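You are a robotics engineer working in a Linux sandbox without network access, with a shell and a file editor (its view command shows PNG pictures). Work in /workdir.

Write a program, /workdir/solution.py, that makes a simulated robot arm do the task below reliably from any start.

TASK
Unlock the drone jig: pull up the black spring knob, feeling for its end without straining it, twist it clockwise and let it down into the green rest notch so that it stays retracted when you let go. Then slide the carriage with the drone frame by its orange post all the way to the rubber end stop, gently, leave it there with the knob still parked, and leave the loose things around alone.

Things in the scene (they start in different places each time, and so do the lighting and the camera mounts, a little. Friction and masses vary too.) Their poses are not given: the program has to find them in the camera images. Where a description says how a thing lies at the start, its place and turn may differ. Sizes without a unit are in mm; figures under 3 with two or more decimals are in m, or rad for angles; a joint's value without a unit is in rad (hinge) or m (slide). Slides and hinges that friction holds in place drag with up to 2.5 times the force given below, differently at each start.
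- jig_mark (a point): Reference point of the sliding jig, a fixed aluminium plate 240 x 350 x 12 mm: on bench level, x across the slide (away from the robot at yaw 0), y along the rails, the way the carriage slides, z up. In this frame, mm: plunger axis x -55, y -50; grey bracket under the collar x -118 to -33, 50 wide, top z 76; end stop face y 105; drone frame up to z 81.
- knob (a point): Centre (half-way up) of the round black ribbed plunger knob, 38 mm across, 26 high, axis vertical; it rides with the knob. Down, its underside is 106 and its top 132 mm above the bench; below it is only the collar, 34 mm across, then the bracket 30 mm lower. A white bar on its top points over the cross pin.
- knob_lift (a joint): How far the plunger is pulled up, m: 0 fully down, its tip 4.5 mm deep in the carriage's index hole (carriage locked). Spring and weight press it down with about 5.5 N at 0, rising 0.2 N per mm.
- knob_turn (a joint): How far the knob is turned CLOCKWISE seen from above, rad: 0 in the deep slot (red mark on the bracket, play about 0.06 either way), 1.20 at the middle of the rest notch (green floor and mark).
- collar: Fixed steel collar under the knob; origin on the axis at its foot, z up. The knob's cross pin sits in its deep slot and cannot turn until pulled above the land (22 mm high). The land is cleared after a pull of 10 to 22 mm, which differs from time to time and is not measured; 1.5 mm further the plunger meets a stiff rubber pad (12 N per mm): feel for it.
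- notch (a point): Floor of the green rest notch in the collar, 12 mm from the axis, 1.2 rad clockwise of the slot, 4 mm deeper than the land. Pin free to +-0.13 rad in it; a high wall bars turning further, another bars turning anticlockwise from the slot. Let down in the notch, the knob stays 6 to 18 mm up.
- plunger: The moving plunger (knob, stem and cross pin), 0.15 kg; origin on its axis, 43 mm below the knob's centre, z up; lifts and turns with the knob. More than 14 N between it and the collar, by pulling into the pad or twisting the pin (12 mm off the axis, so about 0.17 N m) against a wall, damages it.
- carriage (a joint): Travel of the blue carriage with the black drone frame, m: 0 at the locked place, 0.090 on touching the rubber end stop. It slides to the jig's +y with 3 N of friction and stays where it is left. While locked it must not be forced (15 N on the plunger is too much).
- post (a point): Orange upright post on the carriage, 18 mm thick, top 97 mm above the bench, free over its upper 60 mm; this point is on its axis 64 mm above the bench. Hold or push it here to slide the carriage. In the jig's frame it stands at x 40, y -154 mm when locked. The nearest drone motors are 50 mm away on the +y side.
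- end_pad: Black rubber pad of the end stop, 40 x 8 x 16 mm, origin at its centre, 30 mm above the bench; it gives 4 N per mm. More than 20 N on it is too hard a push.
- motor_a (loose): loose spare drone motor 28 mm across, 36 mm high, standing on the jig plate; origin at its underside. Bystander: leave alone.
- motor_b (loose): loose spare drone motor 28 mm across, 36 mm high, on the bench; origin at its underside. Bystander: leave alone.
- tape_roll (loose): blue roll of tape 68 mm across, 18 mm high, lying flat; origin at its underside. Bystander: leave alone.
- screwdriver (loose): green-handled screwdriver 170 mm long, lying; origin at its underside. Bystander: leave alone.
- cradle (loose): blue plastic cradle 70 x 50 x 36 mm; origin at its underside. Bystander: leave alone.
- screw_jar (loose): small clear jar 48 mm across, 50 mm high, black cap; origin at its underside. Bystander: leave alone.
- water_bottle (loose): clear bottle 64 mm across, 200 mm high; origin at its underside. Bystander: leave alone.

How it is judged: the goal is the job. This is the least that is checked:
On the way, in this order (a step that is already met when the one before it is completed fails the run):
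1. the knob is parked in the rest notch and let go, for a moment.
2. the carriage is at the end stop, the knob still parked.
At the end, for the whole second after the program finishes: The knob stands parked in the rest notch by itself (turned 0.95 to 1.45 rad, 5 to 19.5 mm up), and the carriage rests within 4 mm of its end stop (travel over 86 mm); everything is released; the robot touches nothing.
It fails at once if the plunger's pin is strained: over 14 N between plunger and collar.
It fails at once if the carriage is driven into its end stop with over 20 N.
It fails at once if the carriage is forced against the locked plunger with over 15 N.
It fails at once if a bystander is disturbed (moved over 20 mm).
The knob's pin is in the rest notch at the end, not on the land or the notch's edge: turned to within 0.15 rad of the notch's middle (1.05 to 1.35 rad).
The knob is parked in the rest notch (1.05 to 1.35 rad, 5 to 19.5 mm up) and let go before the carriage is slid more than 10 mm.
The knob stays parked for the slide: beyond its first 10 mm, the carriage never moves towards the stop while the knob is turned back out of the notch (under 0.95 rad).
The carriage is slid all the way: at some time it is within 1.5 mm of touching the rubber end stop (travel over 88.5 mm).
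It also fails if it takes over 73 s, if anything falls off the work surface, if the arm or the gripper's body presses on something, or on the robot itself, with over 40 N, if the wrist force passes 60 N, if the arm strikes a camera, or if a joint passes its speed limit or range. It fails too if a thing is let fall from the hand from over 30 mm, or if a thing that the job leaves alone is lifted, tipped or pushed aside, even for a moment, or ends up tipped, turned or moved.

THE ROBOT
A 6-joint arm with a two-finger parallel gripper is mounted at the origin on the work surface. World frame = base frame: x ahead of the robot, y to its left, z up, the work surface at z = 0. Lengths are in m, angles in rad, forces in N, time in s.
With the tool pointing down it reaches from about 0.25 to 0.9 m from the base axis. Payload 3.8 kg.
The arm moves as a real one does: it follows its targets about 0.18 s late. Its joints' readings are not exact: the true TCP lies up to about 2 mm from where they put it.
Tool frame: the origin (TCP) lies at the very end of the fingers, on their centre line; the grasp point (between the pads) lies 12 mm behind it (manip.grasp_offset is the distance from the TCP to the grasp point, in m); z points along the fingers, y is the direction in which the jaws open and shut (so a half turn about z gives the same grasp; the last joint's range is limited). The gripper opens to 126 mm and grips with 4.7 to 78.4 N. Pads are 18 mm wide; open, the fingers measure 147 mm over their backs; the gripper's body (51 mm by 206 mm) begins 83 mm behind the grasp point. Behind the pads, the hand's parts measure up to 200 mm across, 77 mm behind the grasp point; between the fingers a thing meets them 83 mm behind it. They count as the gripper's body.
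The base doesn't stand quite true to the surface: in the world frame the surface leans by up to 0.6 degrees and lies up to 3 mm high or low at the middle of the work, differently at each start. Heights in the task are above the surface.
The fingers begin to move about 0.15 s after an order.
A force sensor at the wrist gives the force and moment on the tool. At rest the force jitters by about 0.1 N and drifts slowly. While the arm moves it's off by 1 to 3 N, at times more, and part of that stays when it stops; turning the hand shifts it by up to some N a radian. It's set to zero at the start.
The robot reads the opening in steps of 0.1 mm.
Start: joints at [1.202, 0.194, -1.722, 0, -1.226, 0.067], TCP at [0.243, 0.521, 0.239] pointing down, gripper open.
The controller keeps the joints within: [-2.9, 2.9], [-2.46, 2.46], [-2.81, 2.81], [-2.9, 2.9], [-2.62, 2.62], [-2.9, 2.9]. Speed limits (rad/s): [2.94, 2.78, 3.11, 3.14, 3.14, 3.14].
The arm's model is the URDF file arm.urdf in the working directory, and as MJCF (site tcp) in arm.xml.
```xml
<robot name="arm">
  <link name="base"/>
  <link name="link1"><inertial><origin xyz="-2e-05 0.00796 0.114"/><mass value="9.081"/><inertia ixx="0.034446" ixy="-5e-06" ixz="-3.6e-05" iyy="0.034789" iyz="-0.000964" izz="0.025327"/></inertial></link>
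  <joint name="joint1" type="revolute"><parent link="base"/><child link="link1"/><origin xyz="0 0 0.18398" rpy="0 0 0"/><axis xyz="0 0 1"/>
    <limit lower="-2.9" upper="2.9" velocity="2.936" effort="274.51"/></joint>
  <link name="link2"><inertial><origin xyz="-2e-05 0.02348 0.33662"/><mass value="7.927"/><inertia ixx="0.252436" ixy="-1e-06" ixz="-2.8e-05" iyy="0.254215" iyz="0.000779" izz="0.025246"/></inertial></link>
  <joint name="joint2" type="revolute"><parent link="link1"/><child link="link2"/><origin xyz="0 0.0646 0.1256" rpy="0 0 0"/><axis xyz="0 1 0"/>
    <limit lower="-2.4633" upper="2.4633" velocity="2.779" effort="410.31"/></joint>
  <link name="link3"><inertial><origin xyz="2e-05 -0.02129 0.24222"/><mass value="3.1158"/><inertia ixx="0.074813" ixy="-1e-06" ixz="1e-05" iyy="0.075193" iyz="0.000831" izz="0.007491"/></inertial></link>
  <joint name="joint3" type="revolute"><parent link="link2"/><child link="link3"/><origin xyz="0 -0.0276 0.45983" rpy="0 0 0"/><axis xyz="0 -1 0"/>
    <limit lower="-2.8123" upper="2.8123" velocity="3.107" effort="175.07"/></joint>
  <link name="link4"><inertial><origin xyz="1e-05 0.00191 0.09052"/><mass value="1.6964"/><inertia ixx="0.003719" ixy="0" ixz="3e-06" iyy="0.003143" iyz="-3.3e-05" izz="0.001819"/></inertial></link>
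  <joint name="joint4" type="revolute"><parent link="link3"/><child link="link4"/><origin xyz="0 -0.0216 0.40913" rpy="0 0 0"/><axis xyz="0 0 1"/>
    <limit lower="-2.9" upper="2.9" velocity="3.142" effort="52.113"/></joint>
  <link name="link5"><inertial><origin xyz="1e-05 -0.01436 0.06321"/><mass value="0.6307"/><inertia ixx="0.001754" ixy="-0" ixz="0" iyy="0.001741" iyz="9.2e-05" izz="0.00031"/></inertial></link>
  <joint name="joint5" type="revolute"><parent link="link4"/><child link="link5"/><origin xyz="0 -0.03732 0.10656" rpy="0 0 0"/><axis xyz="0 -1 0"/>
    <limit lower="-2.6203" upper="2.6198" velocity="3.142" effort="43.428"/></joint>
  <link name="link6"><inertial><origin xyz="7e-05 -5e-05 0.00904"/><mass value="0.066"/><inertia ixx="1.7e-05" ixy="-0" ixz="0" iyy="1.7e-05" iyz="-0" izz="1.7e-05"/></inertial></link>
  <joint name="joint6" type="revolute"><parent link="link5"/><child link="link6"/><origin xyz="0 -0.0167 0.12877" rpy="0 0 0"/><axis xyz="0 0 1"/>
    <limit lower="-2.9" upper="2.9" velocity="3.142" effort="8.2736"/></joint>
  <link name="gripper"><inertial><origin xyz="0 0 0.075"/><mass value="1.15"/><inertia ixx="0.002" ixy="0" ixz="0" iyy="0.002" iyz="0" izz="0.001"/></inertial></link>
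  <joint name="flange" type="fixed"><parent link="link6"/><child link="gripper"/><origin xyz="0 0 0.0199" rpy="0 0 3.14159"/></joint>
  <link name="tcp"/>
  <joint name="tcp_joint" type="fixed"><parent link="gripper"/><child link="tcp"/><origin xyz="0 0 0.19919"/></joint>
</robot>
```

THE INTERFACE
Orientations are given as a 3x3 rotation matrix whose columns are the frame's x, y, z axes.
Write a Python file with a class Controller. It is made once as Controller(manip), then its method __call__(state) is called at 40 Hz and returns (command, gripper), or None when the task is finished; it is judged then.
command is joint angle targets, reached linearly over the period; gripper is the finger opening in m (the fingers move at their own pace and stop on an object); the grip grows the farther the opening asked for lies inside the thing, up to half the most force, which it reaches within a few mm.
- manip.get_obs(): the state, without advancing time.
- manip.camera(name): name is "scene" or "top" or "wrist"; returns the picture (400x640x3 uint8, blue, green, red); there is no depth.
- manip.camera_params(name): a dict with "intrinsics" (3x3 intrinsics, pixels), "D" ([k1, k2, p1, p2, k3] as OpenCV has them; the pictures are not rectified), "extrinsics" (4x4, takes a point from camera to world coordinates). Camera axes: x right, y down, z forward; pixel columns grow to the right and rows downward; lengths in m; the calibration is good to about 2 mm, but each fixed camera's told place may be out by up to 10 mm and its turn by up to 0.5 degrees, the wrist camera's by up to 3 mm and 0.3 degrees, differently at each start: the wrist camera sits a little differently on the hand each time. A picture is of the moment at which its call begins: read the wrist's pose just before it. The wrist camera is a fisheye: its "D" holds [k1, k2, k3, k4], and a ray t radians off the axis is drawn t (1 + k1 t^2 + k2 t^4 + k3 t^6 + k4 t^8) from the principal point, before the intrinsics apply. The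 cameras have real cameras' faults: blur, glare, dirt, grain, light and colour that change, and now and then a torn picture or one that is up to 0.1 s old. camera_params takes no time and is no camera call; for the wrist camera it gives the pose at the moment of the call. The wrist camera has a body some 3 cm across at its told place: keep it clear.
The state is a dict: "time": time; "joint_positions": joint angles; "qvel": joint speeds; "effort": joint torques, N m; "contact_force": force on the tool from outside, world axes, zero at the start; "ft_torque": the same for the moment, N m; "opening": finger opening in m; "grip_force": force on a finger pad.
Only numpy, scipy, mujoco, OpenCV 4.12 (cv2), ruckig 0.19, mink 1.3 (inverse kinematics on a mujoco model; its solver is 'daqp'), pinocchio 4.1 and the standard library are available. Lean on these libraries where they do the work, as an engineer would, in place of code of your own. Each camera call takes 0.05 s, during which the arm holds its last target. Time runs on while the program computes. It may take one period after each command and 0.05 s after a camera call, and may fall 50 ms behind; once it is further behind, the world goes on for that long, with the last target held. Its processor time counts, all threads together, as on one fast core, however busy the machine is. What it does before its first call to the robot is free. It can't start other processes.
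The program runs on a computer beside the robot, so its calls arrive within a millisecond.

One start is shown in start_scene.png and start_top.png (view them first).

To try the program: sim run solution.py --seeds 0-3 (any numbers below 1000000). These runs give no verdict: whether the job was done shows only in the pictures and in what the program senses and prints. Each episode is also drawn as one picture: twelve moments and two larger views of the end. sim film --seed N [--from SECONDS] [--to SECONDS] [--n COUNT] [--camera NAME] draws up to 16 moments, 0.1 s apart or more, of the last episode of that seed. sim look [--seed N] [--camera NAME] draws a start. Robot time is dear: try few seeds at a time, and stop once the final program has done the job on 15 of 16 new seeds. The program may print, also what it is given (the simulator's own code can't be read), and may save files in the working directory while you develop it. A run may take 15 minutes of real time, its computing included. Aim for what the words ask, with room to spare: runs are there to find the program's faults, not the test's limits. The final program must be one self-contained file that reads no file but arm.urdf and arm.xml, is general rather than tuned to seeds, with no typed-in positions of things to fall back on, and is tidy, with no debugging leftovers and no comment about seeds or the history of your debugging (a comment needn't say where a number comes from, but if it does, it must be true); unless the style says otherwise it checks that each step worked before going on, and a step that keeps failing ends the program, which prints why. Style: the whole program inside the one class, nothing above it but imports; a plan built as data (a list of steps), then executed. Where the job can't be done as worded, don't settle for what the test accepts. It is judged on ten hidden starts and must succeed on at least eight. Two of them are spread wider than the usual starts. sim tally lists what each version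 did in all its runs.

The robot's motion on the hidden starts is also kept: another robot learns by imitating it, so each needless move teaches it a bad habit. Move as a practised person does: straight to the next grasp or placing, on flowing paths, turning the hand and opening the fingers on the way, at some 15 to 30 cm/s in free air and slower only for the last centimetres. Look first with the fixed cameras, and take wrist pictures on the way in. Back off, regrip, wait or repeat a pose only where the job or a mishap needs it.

View /workdir/start_scene.png

View /workdir/start_top.png

```bash
cd /workdir; ls -la; cat arm.xml; sim --help; sim run --help; sim look --help; sim film --help; nproc
```

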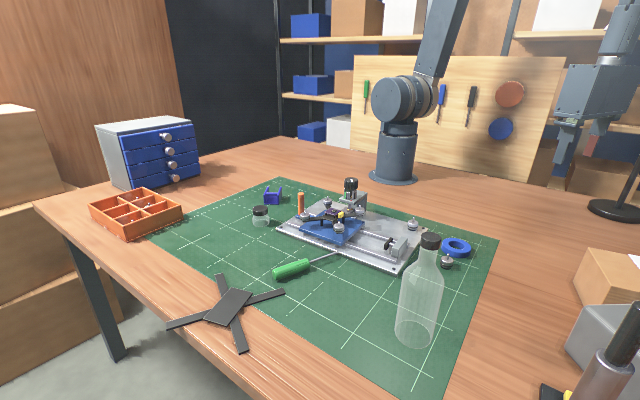

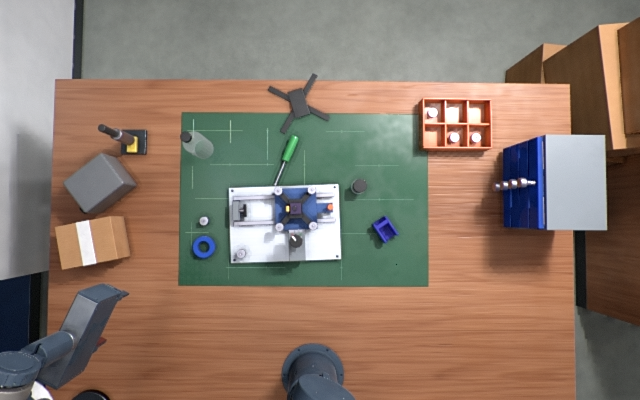

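```text
total 736
drwxr-xr-x  3 agent agent   4096 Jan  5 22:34 .
drwxr-xr-x 23 root  root    4096 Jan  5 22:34 ..
-rw-r--r--  1 agent agent   3054 Jan  1  1970 arm.urdf
-rw-r--r--  1 agent agent   2088 Jan  1  1970 arm.xml
drwxr-xr-x  2 agent agent   4096 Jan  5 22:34 pics
-rw-r--r--  1 agent agent 397030 Jan  1  1970 start_scene.png
-rw-r--r--  1 agent agent 333227 Jan  1  1970 start_top.png
<mujoco model="arm">
  <compiler angle="radian" eulerseq="XYZ"/>
  <worldbody>
    <body name="link1" pos="0 0 0.18398" euler="0 0 0">
      <joint name="joint1" axis="0 0 1" range="-2.9 2.9" armature="11.5"/>
      <inertial pos="-2e-05 0.00796 0.114" mass="9.081" fullinertia="0.034446 0.034789 0.025327 -5e-06 -3.6e-05 -0.000964"/>
      <body name="link2" pos="0 0.0646 0.1256" euler="0 0 0">
        <joint name="joint2" axis="0 1 0" range="-2.4633 2.4633" armature="19.7"/>
        <inertial pos="-2e-05 0.02348 0.33662" mass="7.927" fullinertia="0.252436 0.254215 0.025246 -1e-06 -2.8e-05 0.000779"/>
        <body name="link3" pos="0 -0.0276 0.45983" euler="0 0 0">
          <joint name="joint3" axis="0 -1 0" range="-2.8123 2.8123" armature="6.49"/>
          <inertial pos="2e-05 -0.02129 0.24222" mass="3.1158" fullinertia="0.074813 0.075193 0.007491 -1e-06 1e-05 0.000831"/>
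          <body name="link4" pos="0 -0.0216 0.40913" euler="0 0 0">
            <joint name="joint4" axis="0 0 1" range="-2.9 2.9" armature="0.256"/>
            <inertial pos="1e-05 0.00191 0.09052" mass="1.6964" fullinertia="0.003719 0.003143 0.001819 0 3e-06 -3.3e-05"/>
            <body name="link5" pos="0 -0.03732 0.10656" euler="0 0 0">
              <joint name="joint5" axis="0 -1 0" range="-2.6203 2.6198" armature="0.24"/>
              <inertial pos="1e-05 -0.01436 0.06321" mass="0.6307" fullinertia="0.001754 0.001741 0.00031 -0 0 9.2e-05"/>
              <body name="link6" pos="0 -0.0167 0.12877" euler="0 0 0">
                <joint name="joint6" axis="0 0 1" range="-2.9 2.9" armature="0.0208"/>
                <inertial pos="7e-05 -5e-05 0.00904" mass="0.066" fullinertia="1.7e-05 1.7e-05 1.7e-05 -0 0 -0"/>
                <body name="gripper" pos="0 0 0.0199" euler="0 0 3.14159">
                  <inertial pos="0 0 0.075" mass="1.15" diaginertia="0.002 0.002 0.001"/>
                  <site name="tcp" pos="0 0 0.19919"/>
                </body>
              </body>
            </body>
          </body>
        </body>
      </body>
    </body>
  </worldbody>
</mujoco>usage: sim [-h] {run,look,film,tally} ...

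positional arguments:
  {run,look,film,tally}

options:
  -h, --help            show this help message and exit
usage: sim run [-h] [--seeds SEEDS] [--film] program

positional arguments:
  program

options:
  -h, --help     show this help message and exit
  --seeds SEEDS
  --film
usage: sim look [-h] [--seed SEED] [--camera CAMERA]

options:
  -h, --help       show this help message and exit
  --seed SEED
  --camera CAMERA
usage: sim film [-h] [--seed SEED] [--from START] [--to STOP] [--n N]
                [--camera CAMERA]

options:
  -h, --help       show this help message and exit
  --seed SEED
  --from START
  --to STOP
  --n N
  --camera CAMERA
4
```

```bash
cd /workdir; for s in 0 1 2 3 4 5; do sim look --seed $s --camera top; done; sim look --seed 0 --camera wrist; sim look --seed 1; ls pics; sim tally
```

```text
picture: /workdir/pics/look_1.png
picture: /workdir/pics/look_2.png
picture: /workdir/pics/look_3.png
picture: /workdir/pics/look_4.png
picture: /workdir/pics/look_5.png
picture: /workdir/pics/look_6.png
picture: /workdir/pics/look_7.png
picture: /workdir/pics/look_8.png
look_1.png
look_2.png
look_3.png
look_4.png
look_5.png
look_6.png
look_7.png
look_8.png
no runs yet
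```

```bash
cd /workdir; python -c "
import cv2,numpy as np
I=[cv2.imread(f'pics/look_{i}.png') for i in range(1,9)]
print([i.shape for i in I])
I=[cv2.resize(i,(640,400)) for i in I]
cv2.imwrite('/tmp/a.png',np.vstack([np.hstack(I[i:i+2]) for i in range(0,8,2)]))"
```

View /tmp/a.png

```text
[(400, 640, 3), (400, 640, 3), (400, 640, 3), (400, 640, 3), (400, 640, 3), (400, 640, 3), (400, 640, 3), (400, 640, 3)]
```

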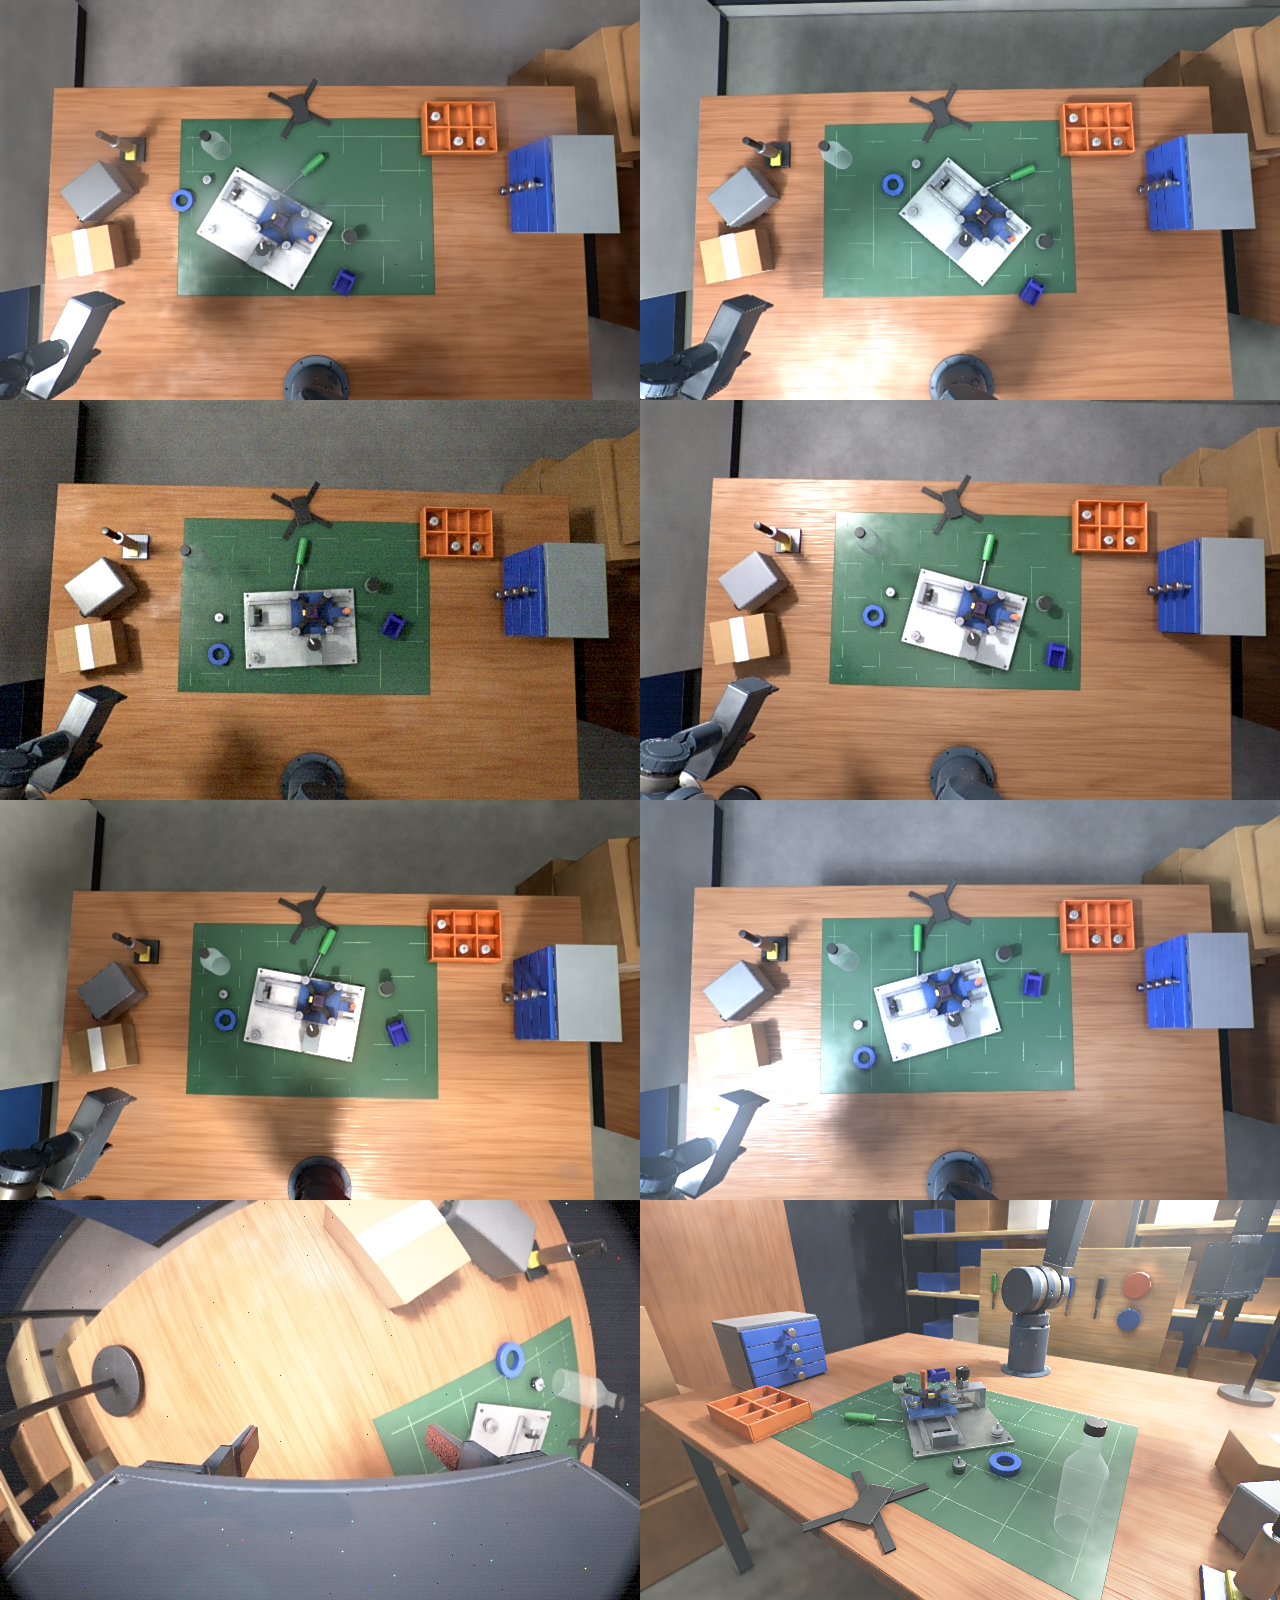

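```bash
cd /workdir; mkdir -p dev data; cat > dev/probe.py <<'E'
import numpy as np, pickle, time
class Controller:
    def __init__(s,m): s.m=m
    def __call__(s,st):
        np.set_printoptions(precision=4,suppress=True)
        d={'st':st}
        for c in ('top','scene','wrist'):
            p=s.m.camera_params(c); d[c]=(p,s.m.camera(c)); print(c,p)
        print(st,s.m.grasp_offset)
        pickle.dump(d,open('data/probe_%d.pkl'%(abs(d['top'][0]['extrinsics'][0,3])*1e5),'wb'))
E
sim run dev/probe.py --seeds 0-1; ls data pics
```

```text
seed 0: ran (1.45 s)
  peaks (forces smoothed over 0.04 s; joint_speed as a share of its limit): {'wrist_N': 0.02, 'joint_speed': 0.0}
  printed:
    top {'intrinsics': array([[393.66,   0.  , 311.07],
           [  0.  , 392.64, 201.75],
           [  0.  ,   0.  ,   1.  ]]), 'D': array([-0.0514,  0.0538, -0.0002,  0.0007, -0.0175]), 'extrinsics': array([[-0.0102, -0.9972,  0.0744,  0.4852],
           [-0.9999,  0.0104,  0.003 ,  0.0105],
           [-0.0037, -0.0744, -0.9972,  1.2367],
           [ 0.    ,  0.    ,  0.    ,  1.    ]])}
    scene {'intrinsics': array([[306.4,   0. , 319.5],
           [  0. , 306.4, 199.5],
           [  0. ,   0. ,   1. ]]), 'D': array([0., 0., 0., 0., 0.]), 'extrinsics': array([[-0.5698,  0.3606, -0.7384,  1.1366],
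           [ 0.8216,  0.2678, -0.5032,  0.4245],
           [ 0.0163, -0.8934, -0.4489,  0.4463],
           [ 0.    ,  0.    ,  0.    ,  1.    ]])}
    wrist {'intrinsics': array([[265.145,   0.   , 315.96 ],
           [  0.   , 265.475, 198.75 ],
           [  0.   ,   0.   ,   1.   ]]), 'D': array([-0.0184, -0.0012, -0.0013,  0.    ]), 'extrinsics': array([[ 0.9067, -0.4102, -0.0982,  0.255 ],
           [-0.4218, -0.8812, -0.2134,  0.5918],
           [ 0.001 ,  0.235 , -0.972 ,  0.4167],
           [ 0.    ,  0.    ,  0.    ,  1.    ]])}
    {'time': 0.0, 'joint_positions': array([ 1.2022,  0.1942, -1.7238,  0.0001, -1.2257,  0.0672]), 'qvel': array([ 0.0012, -0.0008, -0.0027, -0.0011, -0.0023, -0.0002]), 'effort': array([ -0.0477, -51.4939,  23.3848,  -0.8873,  -0.0429,   0.0016]), 'contact_force': array([0., 0., 0.]), 'ft_torque': array([-0.    , -0.0005,  0.0003]), 'grip_force': 0.0, 'opening': 0.12612600000000002} 0.0115
seed 1: ran (1.45 s)
  peaks (forces smoothed over 0.04 s; joint_speed as a share of its limit): {'wrist_N': 0.02, 'joint_speed': 0.0}
  printed:
    top {'intrinsics': array([[393.66,   0.  , 311.07],
           [  0.  , 392.64, 201.75],
           [  0.  ,   0.  ,   1.  ]]), 'D': array([-0.0514,  0.0538, -0.0002,  0.0007, -0.0175]), 'extrinsics': array([[-0.02  , -0.9969,  0.0765,  0.4729],
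           [-0.9998,  0.0203,  0.0028,  0.0301],
           [-0.0043, -0.0764, -0.9971,  1.2526],
           [ 0.    ,  0.    ,  0.    ,  1.    ]])}
    scene {'intrinsics': array([[306.4,   0. , 319.5],
           [  0. , 306.4, 199.5],
           [  0. ,   0. ,   1. ]]), 'D': array([0., 0., 0., 0., 0.]), 'extrinsics': array([[-0.5387,  0.343 , -0.7695,  1.1444],
           [ 0.8424,  0.2333, -0.4857,  0.407 ],
           [ 0.0129, -0.9099, -0.4147,  0.3941],
           [ 0.    ,  0.    ,  0.    ,  1.    ]])}
    wrist {'intrinsics': array([[265.145,   0.   , 315.96 ],
           [  0.   , 265.475, 198.75 ],
           [  0.   ,   0.   ,   1.   ]]), 'D': array([-0.0184, -0.0012, -0.0013,  0.    ]), 'extrinsics': array([[ 0.9067, -0.4102, -0.0982,  0.255 ],
           [-0.4218, -0.8812, -0.2134,  0.5918],
           [ 0.001 ,  0.235 , -0.972 ,  0.4167],
           [ 0.    ,  0.    ,  0.    ,  1.    ]])}
    {'time': 0.0, 'joint_positions': array([ 1.2022,  0.1942, -1.7238,  0.0001, -1.2257,  0.0672]), 'qvel': array([-0.0004,  0.0004, -0.0018, -0.0001,  0.0025,  0.0016]), 'effort': array([ -0.2997, -34.2546,  23.4805,  -0.9045,  -0.0175,   0.0037]), 'contact_force': array([0., 0., 0.]), 'ft_torque': array([0.0057, 0.0038, 0.0021]), 'grip_force': 0.0, 'opening': 0.12612600000000002} 0.0115
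2 run
data:
probe_47286.pkl
probe_48515.pkl

pics:
look_1.png
look_2.png
look_3.png
look_4.png
look_5.png
look_6.png
look_7.png
look_8.png
```

```bash
cd /workdir; cat > /tmp/a.py <<'E'
import mujoco,numpy as np,pickle,cv2
np.set_printoptions(precision=4,suppress=True)
m=mujoco.MjModel.from_xml_path('arm.xml');d=mujoco.MjData(m)
D=pickle.load(open('data/probe_48515.pkl','rb'))
d.qpos[:]=D['st']['joint_positions'];mujoco.mj_kinematics(m,d)
T=np.eye(4);T[:3,:3]=d.site_xmat[0].reshape(3,3);T[:3,3]=d.site_xpos[0]
print(T);print(np.linalg.inv(T)@D['wrist'][0]['extrinsics'])
a=cv2.resize(cv2.imread('start_top.png')[170:280,210:370],None,fx=6,fy=6,interpolation=cv2.INTER_CUBIC)
b=cv2.resize(cv2.imread('start_scene.png')[170:280,270:430],None,fx=6,fy=6,interpolation=cv2.INTER_CUBIC)
cv2.imwrite('/tmp/a.png',np.vstack([a,b]))
E
python /tmp/a.py
```

View /tmp/a.png

```text
[[ 0.4221  0.9065 -0.0008  0.2424]
 [ 0.9065 -0.4222 -0.002   0.5205]
 [-0.0021  0.0001 -1.      0.2374]
 [ 0.      0.      0.      1.    ]]
[[ 0.0004 -0.9725 -0.2329  0.0696]
 [ 1.      0.0002  0.001  -0.0187]
 [-0.0009 -0.2329  0.9725 -0.1794]
 [ 0.      0.      0.      1.    ]]
```

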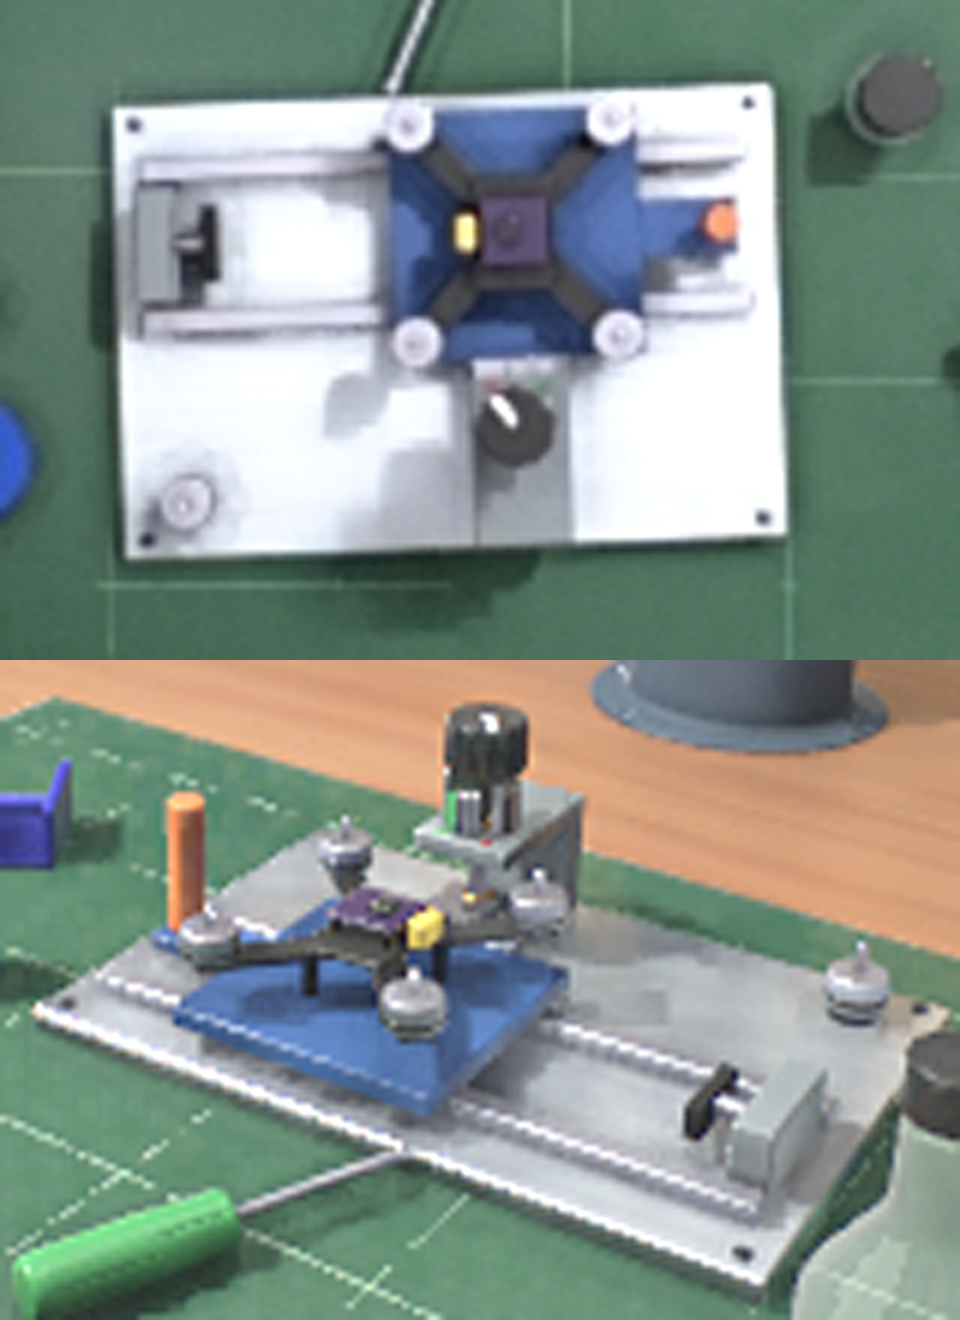

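```bash
cd /workdir; mkdir -p data/top; for s in $(seq 0 39); do f=$(sim look --seed $s --camera top | sed 's/picture: //'); cp $f data/top/$s.png; done; ls data/top | wc -l
cat > solution.py <<'E'
import cv2
import mujoco
import numpy as np
from scipy.optimize import least_squares


class Controller:
    # Jig geometry, in the jig's frame (m, rad).
    PLATE_HALF = np.array([0.120, 0.175])
    PLATE_TOP = 0.012
    KNOB_XY = np.array([-0.055, -0.050])
    KNOB_RADIUS, KNOB_BOTTOM, KNOB_TOP = 0.019, 0.106, 0.132
    POST_XY = np.array([0.040, -0.154])
    POST_RADIUS, POST_TOP = 0.009, 0.097
    CARRIAGE_XY = np.array([0.040, -0.048])
    CARRIAGE_HALF = 0.062
    MAP_CELL = 0.008

    def __init__(self, manip):
        self.manip = manip
        self.templates = [(yaw, self.jig_template(yaw)) for yaw in np.radians(np.arange(-180, 180, 6))]

    @staticmethod
    def rot(yaw):
        c, s = np.cos(yaw), np.sin(yaw)
        return np.array([[c, -s], [s, c]])

    @staticmethod
    def project(view, xy, z):
        """Pixels of the world points (xy, z) in a view."""
        xy = np.asarray(xy, float)
        pose, K, D = view["extrinsics"], view["intrinsics"], view["D"]
        points = np.concatenate([xy, np.broadcast_to(z, xy.shape[:-1])[..., None]], -1)
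        x, y, depth = np.moveaxis((points - pose[:3, 3]) @ pose[:3, :3], -1, 0)
        if len(D) == 4:
            r = np.hypot(x, y) + 1e-12
            t = np.arctan2(r, depth)
            scale = t * np.polyval([*D[::-1], 1], t * t) / r
            u, v = x * scale, y * scale
        else:
            x, y = x / depth, y / depth
            r2 = x * x + y * y
            scale = np.polyval([D[4], D[1], D[0], 1], r2)
            u = x * scale + 2 * D[2] * x * y + D[3] * (r2 + 2 * x * x)
            v = y * scale + 2 * D[3] * x * y + D[2] * (r2 + 2 * y * y)
        return np.stack([K[0, 0] * u + K[0, 2], K[1, 1] * v + K[1, 2]], -1)

    def sample(self, view, xy, z):
        """Colours that a view shows on a 2-D array of world points."""
        pixels = self.project(view, xy, z).astype(np.float32)
        return cv2.remap(view["image"], pixels, None, cv2.INTER_LINEAR, borderMode=cv2.BORDER_REPLICATE)

    @staticmethod
    def grid(centre, half, cell):
        axes = [c + cell * np.arange(-round(h / cell), round(h / cell) + 1) for c, h in zip(centre, half)]
        return np.stack(np.meshgrid(*axes, indexing="ij"), -1)

    def jig_template(self, yaw):
        """The jig from above as two layers, bright metal and blue."""
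        local = self.grid((0, 0), (0.216, 0.216), self.MAP_CELL) @ self.rot(yaw)
        plate = (abs(local) < self.PLATE_HALF).all(-1)
        carriage = (abs(local - self.CARRIAGE_XY) < self.CARRIAGE_HALF).all(-1)
        knob = np.linalg.norm(local - self.KNOB_XY, axis=-1) < 1.3 * self.KNOB_RADIUS
        return np.dstack([plate & ~carriage & ~knob, carriage]).astype(np.float32)

    def find_jig(self, view):
        """The jig's (xy, yaw) in the top view, or None."""
        bench = self.grid((0.55, 0.0), (0.46, 0.62), self.MAP_CELL)
        colour = self.sample(view, bench, 0.025)
        b, g, r = np.moveaxis(colour, -1, 0)
        low, high = colour.min(-1), colour.max(-1)
        metal = np.clip(low / np.percentile(low, 97), 0, 1) * np.clip((low / (high + 1) - 0.6) / 0.25, 0, 1)
        blue = np.clip(4 * (b - np.maximum(g, r)) / (b + 20), 0, 1)
        layers = np.dstack([metal, blue]).astype(np.float32)
        matches = []
        for yaw, template in self.templates:
            _, score, _, (col, row) = cv2.minMaxLoc(cv2.matchTemplate(layers, template, cv2.TM_CCOEFF_NORMED))
            middle = len(template) // 2
            matches.append((score, *bench[row + middle, col + middle], yaw))
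        score, *pose = max(matches)
        pose, support = self.fit_plate(view, np.array(pose))
        return pose, score, support, max(m[0] for m in matches if np.cos(m[3]-pose[2])<0.8)

    def fit_plate(self, view, pose):
        """Refine (x, y, yaw) on the plate's outline; also gives the share of the outline that fits."""
        along = np.linspace(-0.92, 0.92, 30)[:, None]
        sides = np.array([[1.0, 0], [0, 1], [-1, 0], [0, -1]])
        rim = np.vstack([(n + along * n[::-1]) * self.PLATE_HALF for n in sides])
        outward = np.repeat(sides, len(along), 0)
        for reach in (0.020, 0.008):
            turn = self.rot(pose[2]).T
            offsets = np.arange(-reach, reach, 0.0005)
            rays = pose[:2] + (rim[:, None] + offsets[:, None] * outward[:, None]) @ turn
            white = self.sample(view, rays, self.PLATE_TOP).min(-1)
            found = offsets[np.gradient(cv2.GaussianBlur(white, (15, 1), 3), axis=1).argmin(1)]
            moves = np.column_stack([outward @ turn, rim[:, 0] * outward[:, 1] - rim[:, 1] * outward[:, 0], np.ones(len(rim))])
            fit = least_squares(lambda step: moves @ step - found, np.zeros(4), lambda _: moves.copy(), loss="cauchy", f_scale=reach / 8)
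            pose = pose + fit.x[:3]
        return pose, np.mean(abs(fit.fun) < 0.003)
E
cat > dev/t_top.py <<'E'
import sys;sys.path.insert(0,'.')
import pickle,cv2,numpy as np,time
from solution import Controller
cv2.setNumThreads(1)
c=Controller(None);P=pickle.load(open('data/probe_48515.pkl','rb'))['top'][0]
out=[]
for s in range(40):
    im=cv2.imread(f'data/top/{s}.png');v=dict(P,image=im.astype(np.float32))
    t=time.time();r=c.find_jig(v);p=r[0];print(s,p.round(3),np.round(r[1:],2),round(time.time()-t,2))
    ce=c.project(v,p[:2],0).astype(int)-80
    o=cv2.resize(im[ce[1]:ce[1]+160,ce[0]:ce[0]+160],None,fx=1.5,fy=1.5)
    f=lambda xy,z:((c.project(v,p[:2]+np.array(xy)@c.rot(p[2]).T,z)-ce+.5)*1.5).astype(np.int32)
    cv2.polylines(o,[f(np.array([[1,1],[1,-1],[-1,-1],[-1,1]])*c.PLATE_HALF,.012)],True,(0,0,255))
    cv2.circle(o,f(c.KNOB_XY,.132),10,(0,255,255));cv2.circle(o,f(c.POST_XY,.097),6,(0,255,0));out.append(o)
cv2.imwrite('/tmp/a.png',np.vstack([np.hstack(out[i:i+8]) for i in range(0,40,8)]))
E
python dev/t_top.py
```

View /tmp/a.png

```text
40
0 [ 0.498  0.162 -0.536] [0.8  1.   0.52] 0.1
1 [ 0.518 -0.027 -0.719] [0.78 0.99 0.55] 0.09
2 [0.496 0.051 0.034] [0.82 1.   0.56] 0.1
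3 [ 0.523 -0.025 -0.28 ] [0.81 1.   0.57] 0.1
4 [ 0.539  0.036 -0.198] [0.78 1.   0.57] 0.09
5 [0.554 0.06  0.264] [0.75 1.   0.52] 0.09
6 [ 0.545 -0.032  0.26 ] [0.81 1.   0.58] 0.09
7 [ 0.56   0.065 -0.202] [0.8  0.99 0.52] 0.09
8 [0.494 0.102 0.136] [0.82 0.99 0.56] 0.09
9 [ 0.534  0.119 -0.254] [0.78 0.99 0.57] 0.09
10 [ 0.517 -0.063 -0.256] [0.81 1.   0.59] 0.09
11 [ 0.43  -0.412 -0.215] [0.34 0.63 0.34] 0.09
12 [ 0.543  0.102 -0.085] [0.82 1.   0.56] 0.09
13 [ 0.555 -0.042 -0.199] [0.81 1.   0.54] 0.09
14 [ 0.526 -0.026  0.164] [0.75 0.99 0.54] 0.09
15 [ 0.542 -0.042 -0.12 ] [0.78 1.   0.54] 0.09
16 [ 0.486  0.048 -0.065] [0.79 1.   0.58] 0.09
17 [ 0.557 -0.022 -0.421] [0.83 1.   0.54] 0.09
18 [ 0.522 -0.112  0.217] [0.77 1.   0.57] 0.09
19 [ 0.556  0.121 -0.644] [0.81 1.   0.55] 0.09
20 [0.549 0.014 0.247] [0.78 0.99 0.57] 0.09
21 [0.463 0.022 0.301] [0.82 0.99 0.52] 0.09
22 [ 0.552 -0.045  0.151] [0.78 1.   0.52] 0.09
23 [0.502 0.068 0.067] [0.8  1.   0.56] 0.09
24 [ 0.549 -0.133 -0.254] [0.82 1.   0.55] 0.09
25 [0.54  0.    0.014] [0.81 1.   0.55] 0.09
26 [0.515 0.004 0.098] [0.72 1.   0.51] 0.09
27 [ 0.562 -0.021  0.175] [0.78 1.   0.54] 0.09
28 [ 0.483 -0.065 -0.406] [0.82 1.   0.52] 0.1
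29 [0.538 0.063 0.364] [0.76 0.99 0.5 ] 0.09
30 [ 0.529 -0.027 -0.643] [0.79 0.99 0.53] 0.09
31 [ 0.547 -0.069 -0.151] [0.79 0.98 0.57] 0.09
32 [0.558 0.212 0.14 ] [0.7  1.   0.48] 0.09
33 [ 0.54  -0.057 -0.106] [0.84 1.   0.54] 0.09
34 [ 0.597 -0.061 -0.198] [0.79 0.98 0.52] 0.09
35 [ 0.555 -0.07  -0.232] [0.79 0.99 0.57] 0.09
36 [0.589 0.154 0.093] [0.77 0.98 0.54] 0.09
37 [ 0.485  0.04  -0.469] [0.76 0.98 0.57] 0.09
38 [0.601 0.102 0.167] [0.78 0.98 0.56] 0.09
39 [ 0.521 -0.096  0.123] [0.71 0.99 0.49] 0.09
```

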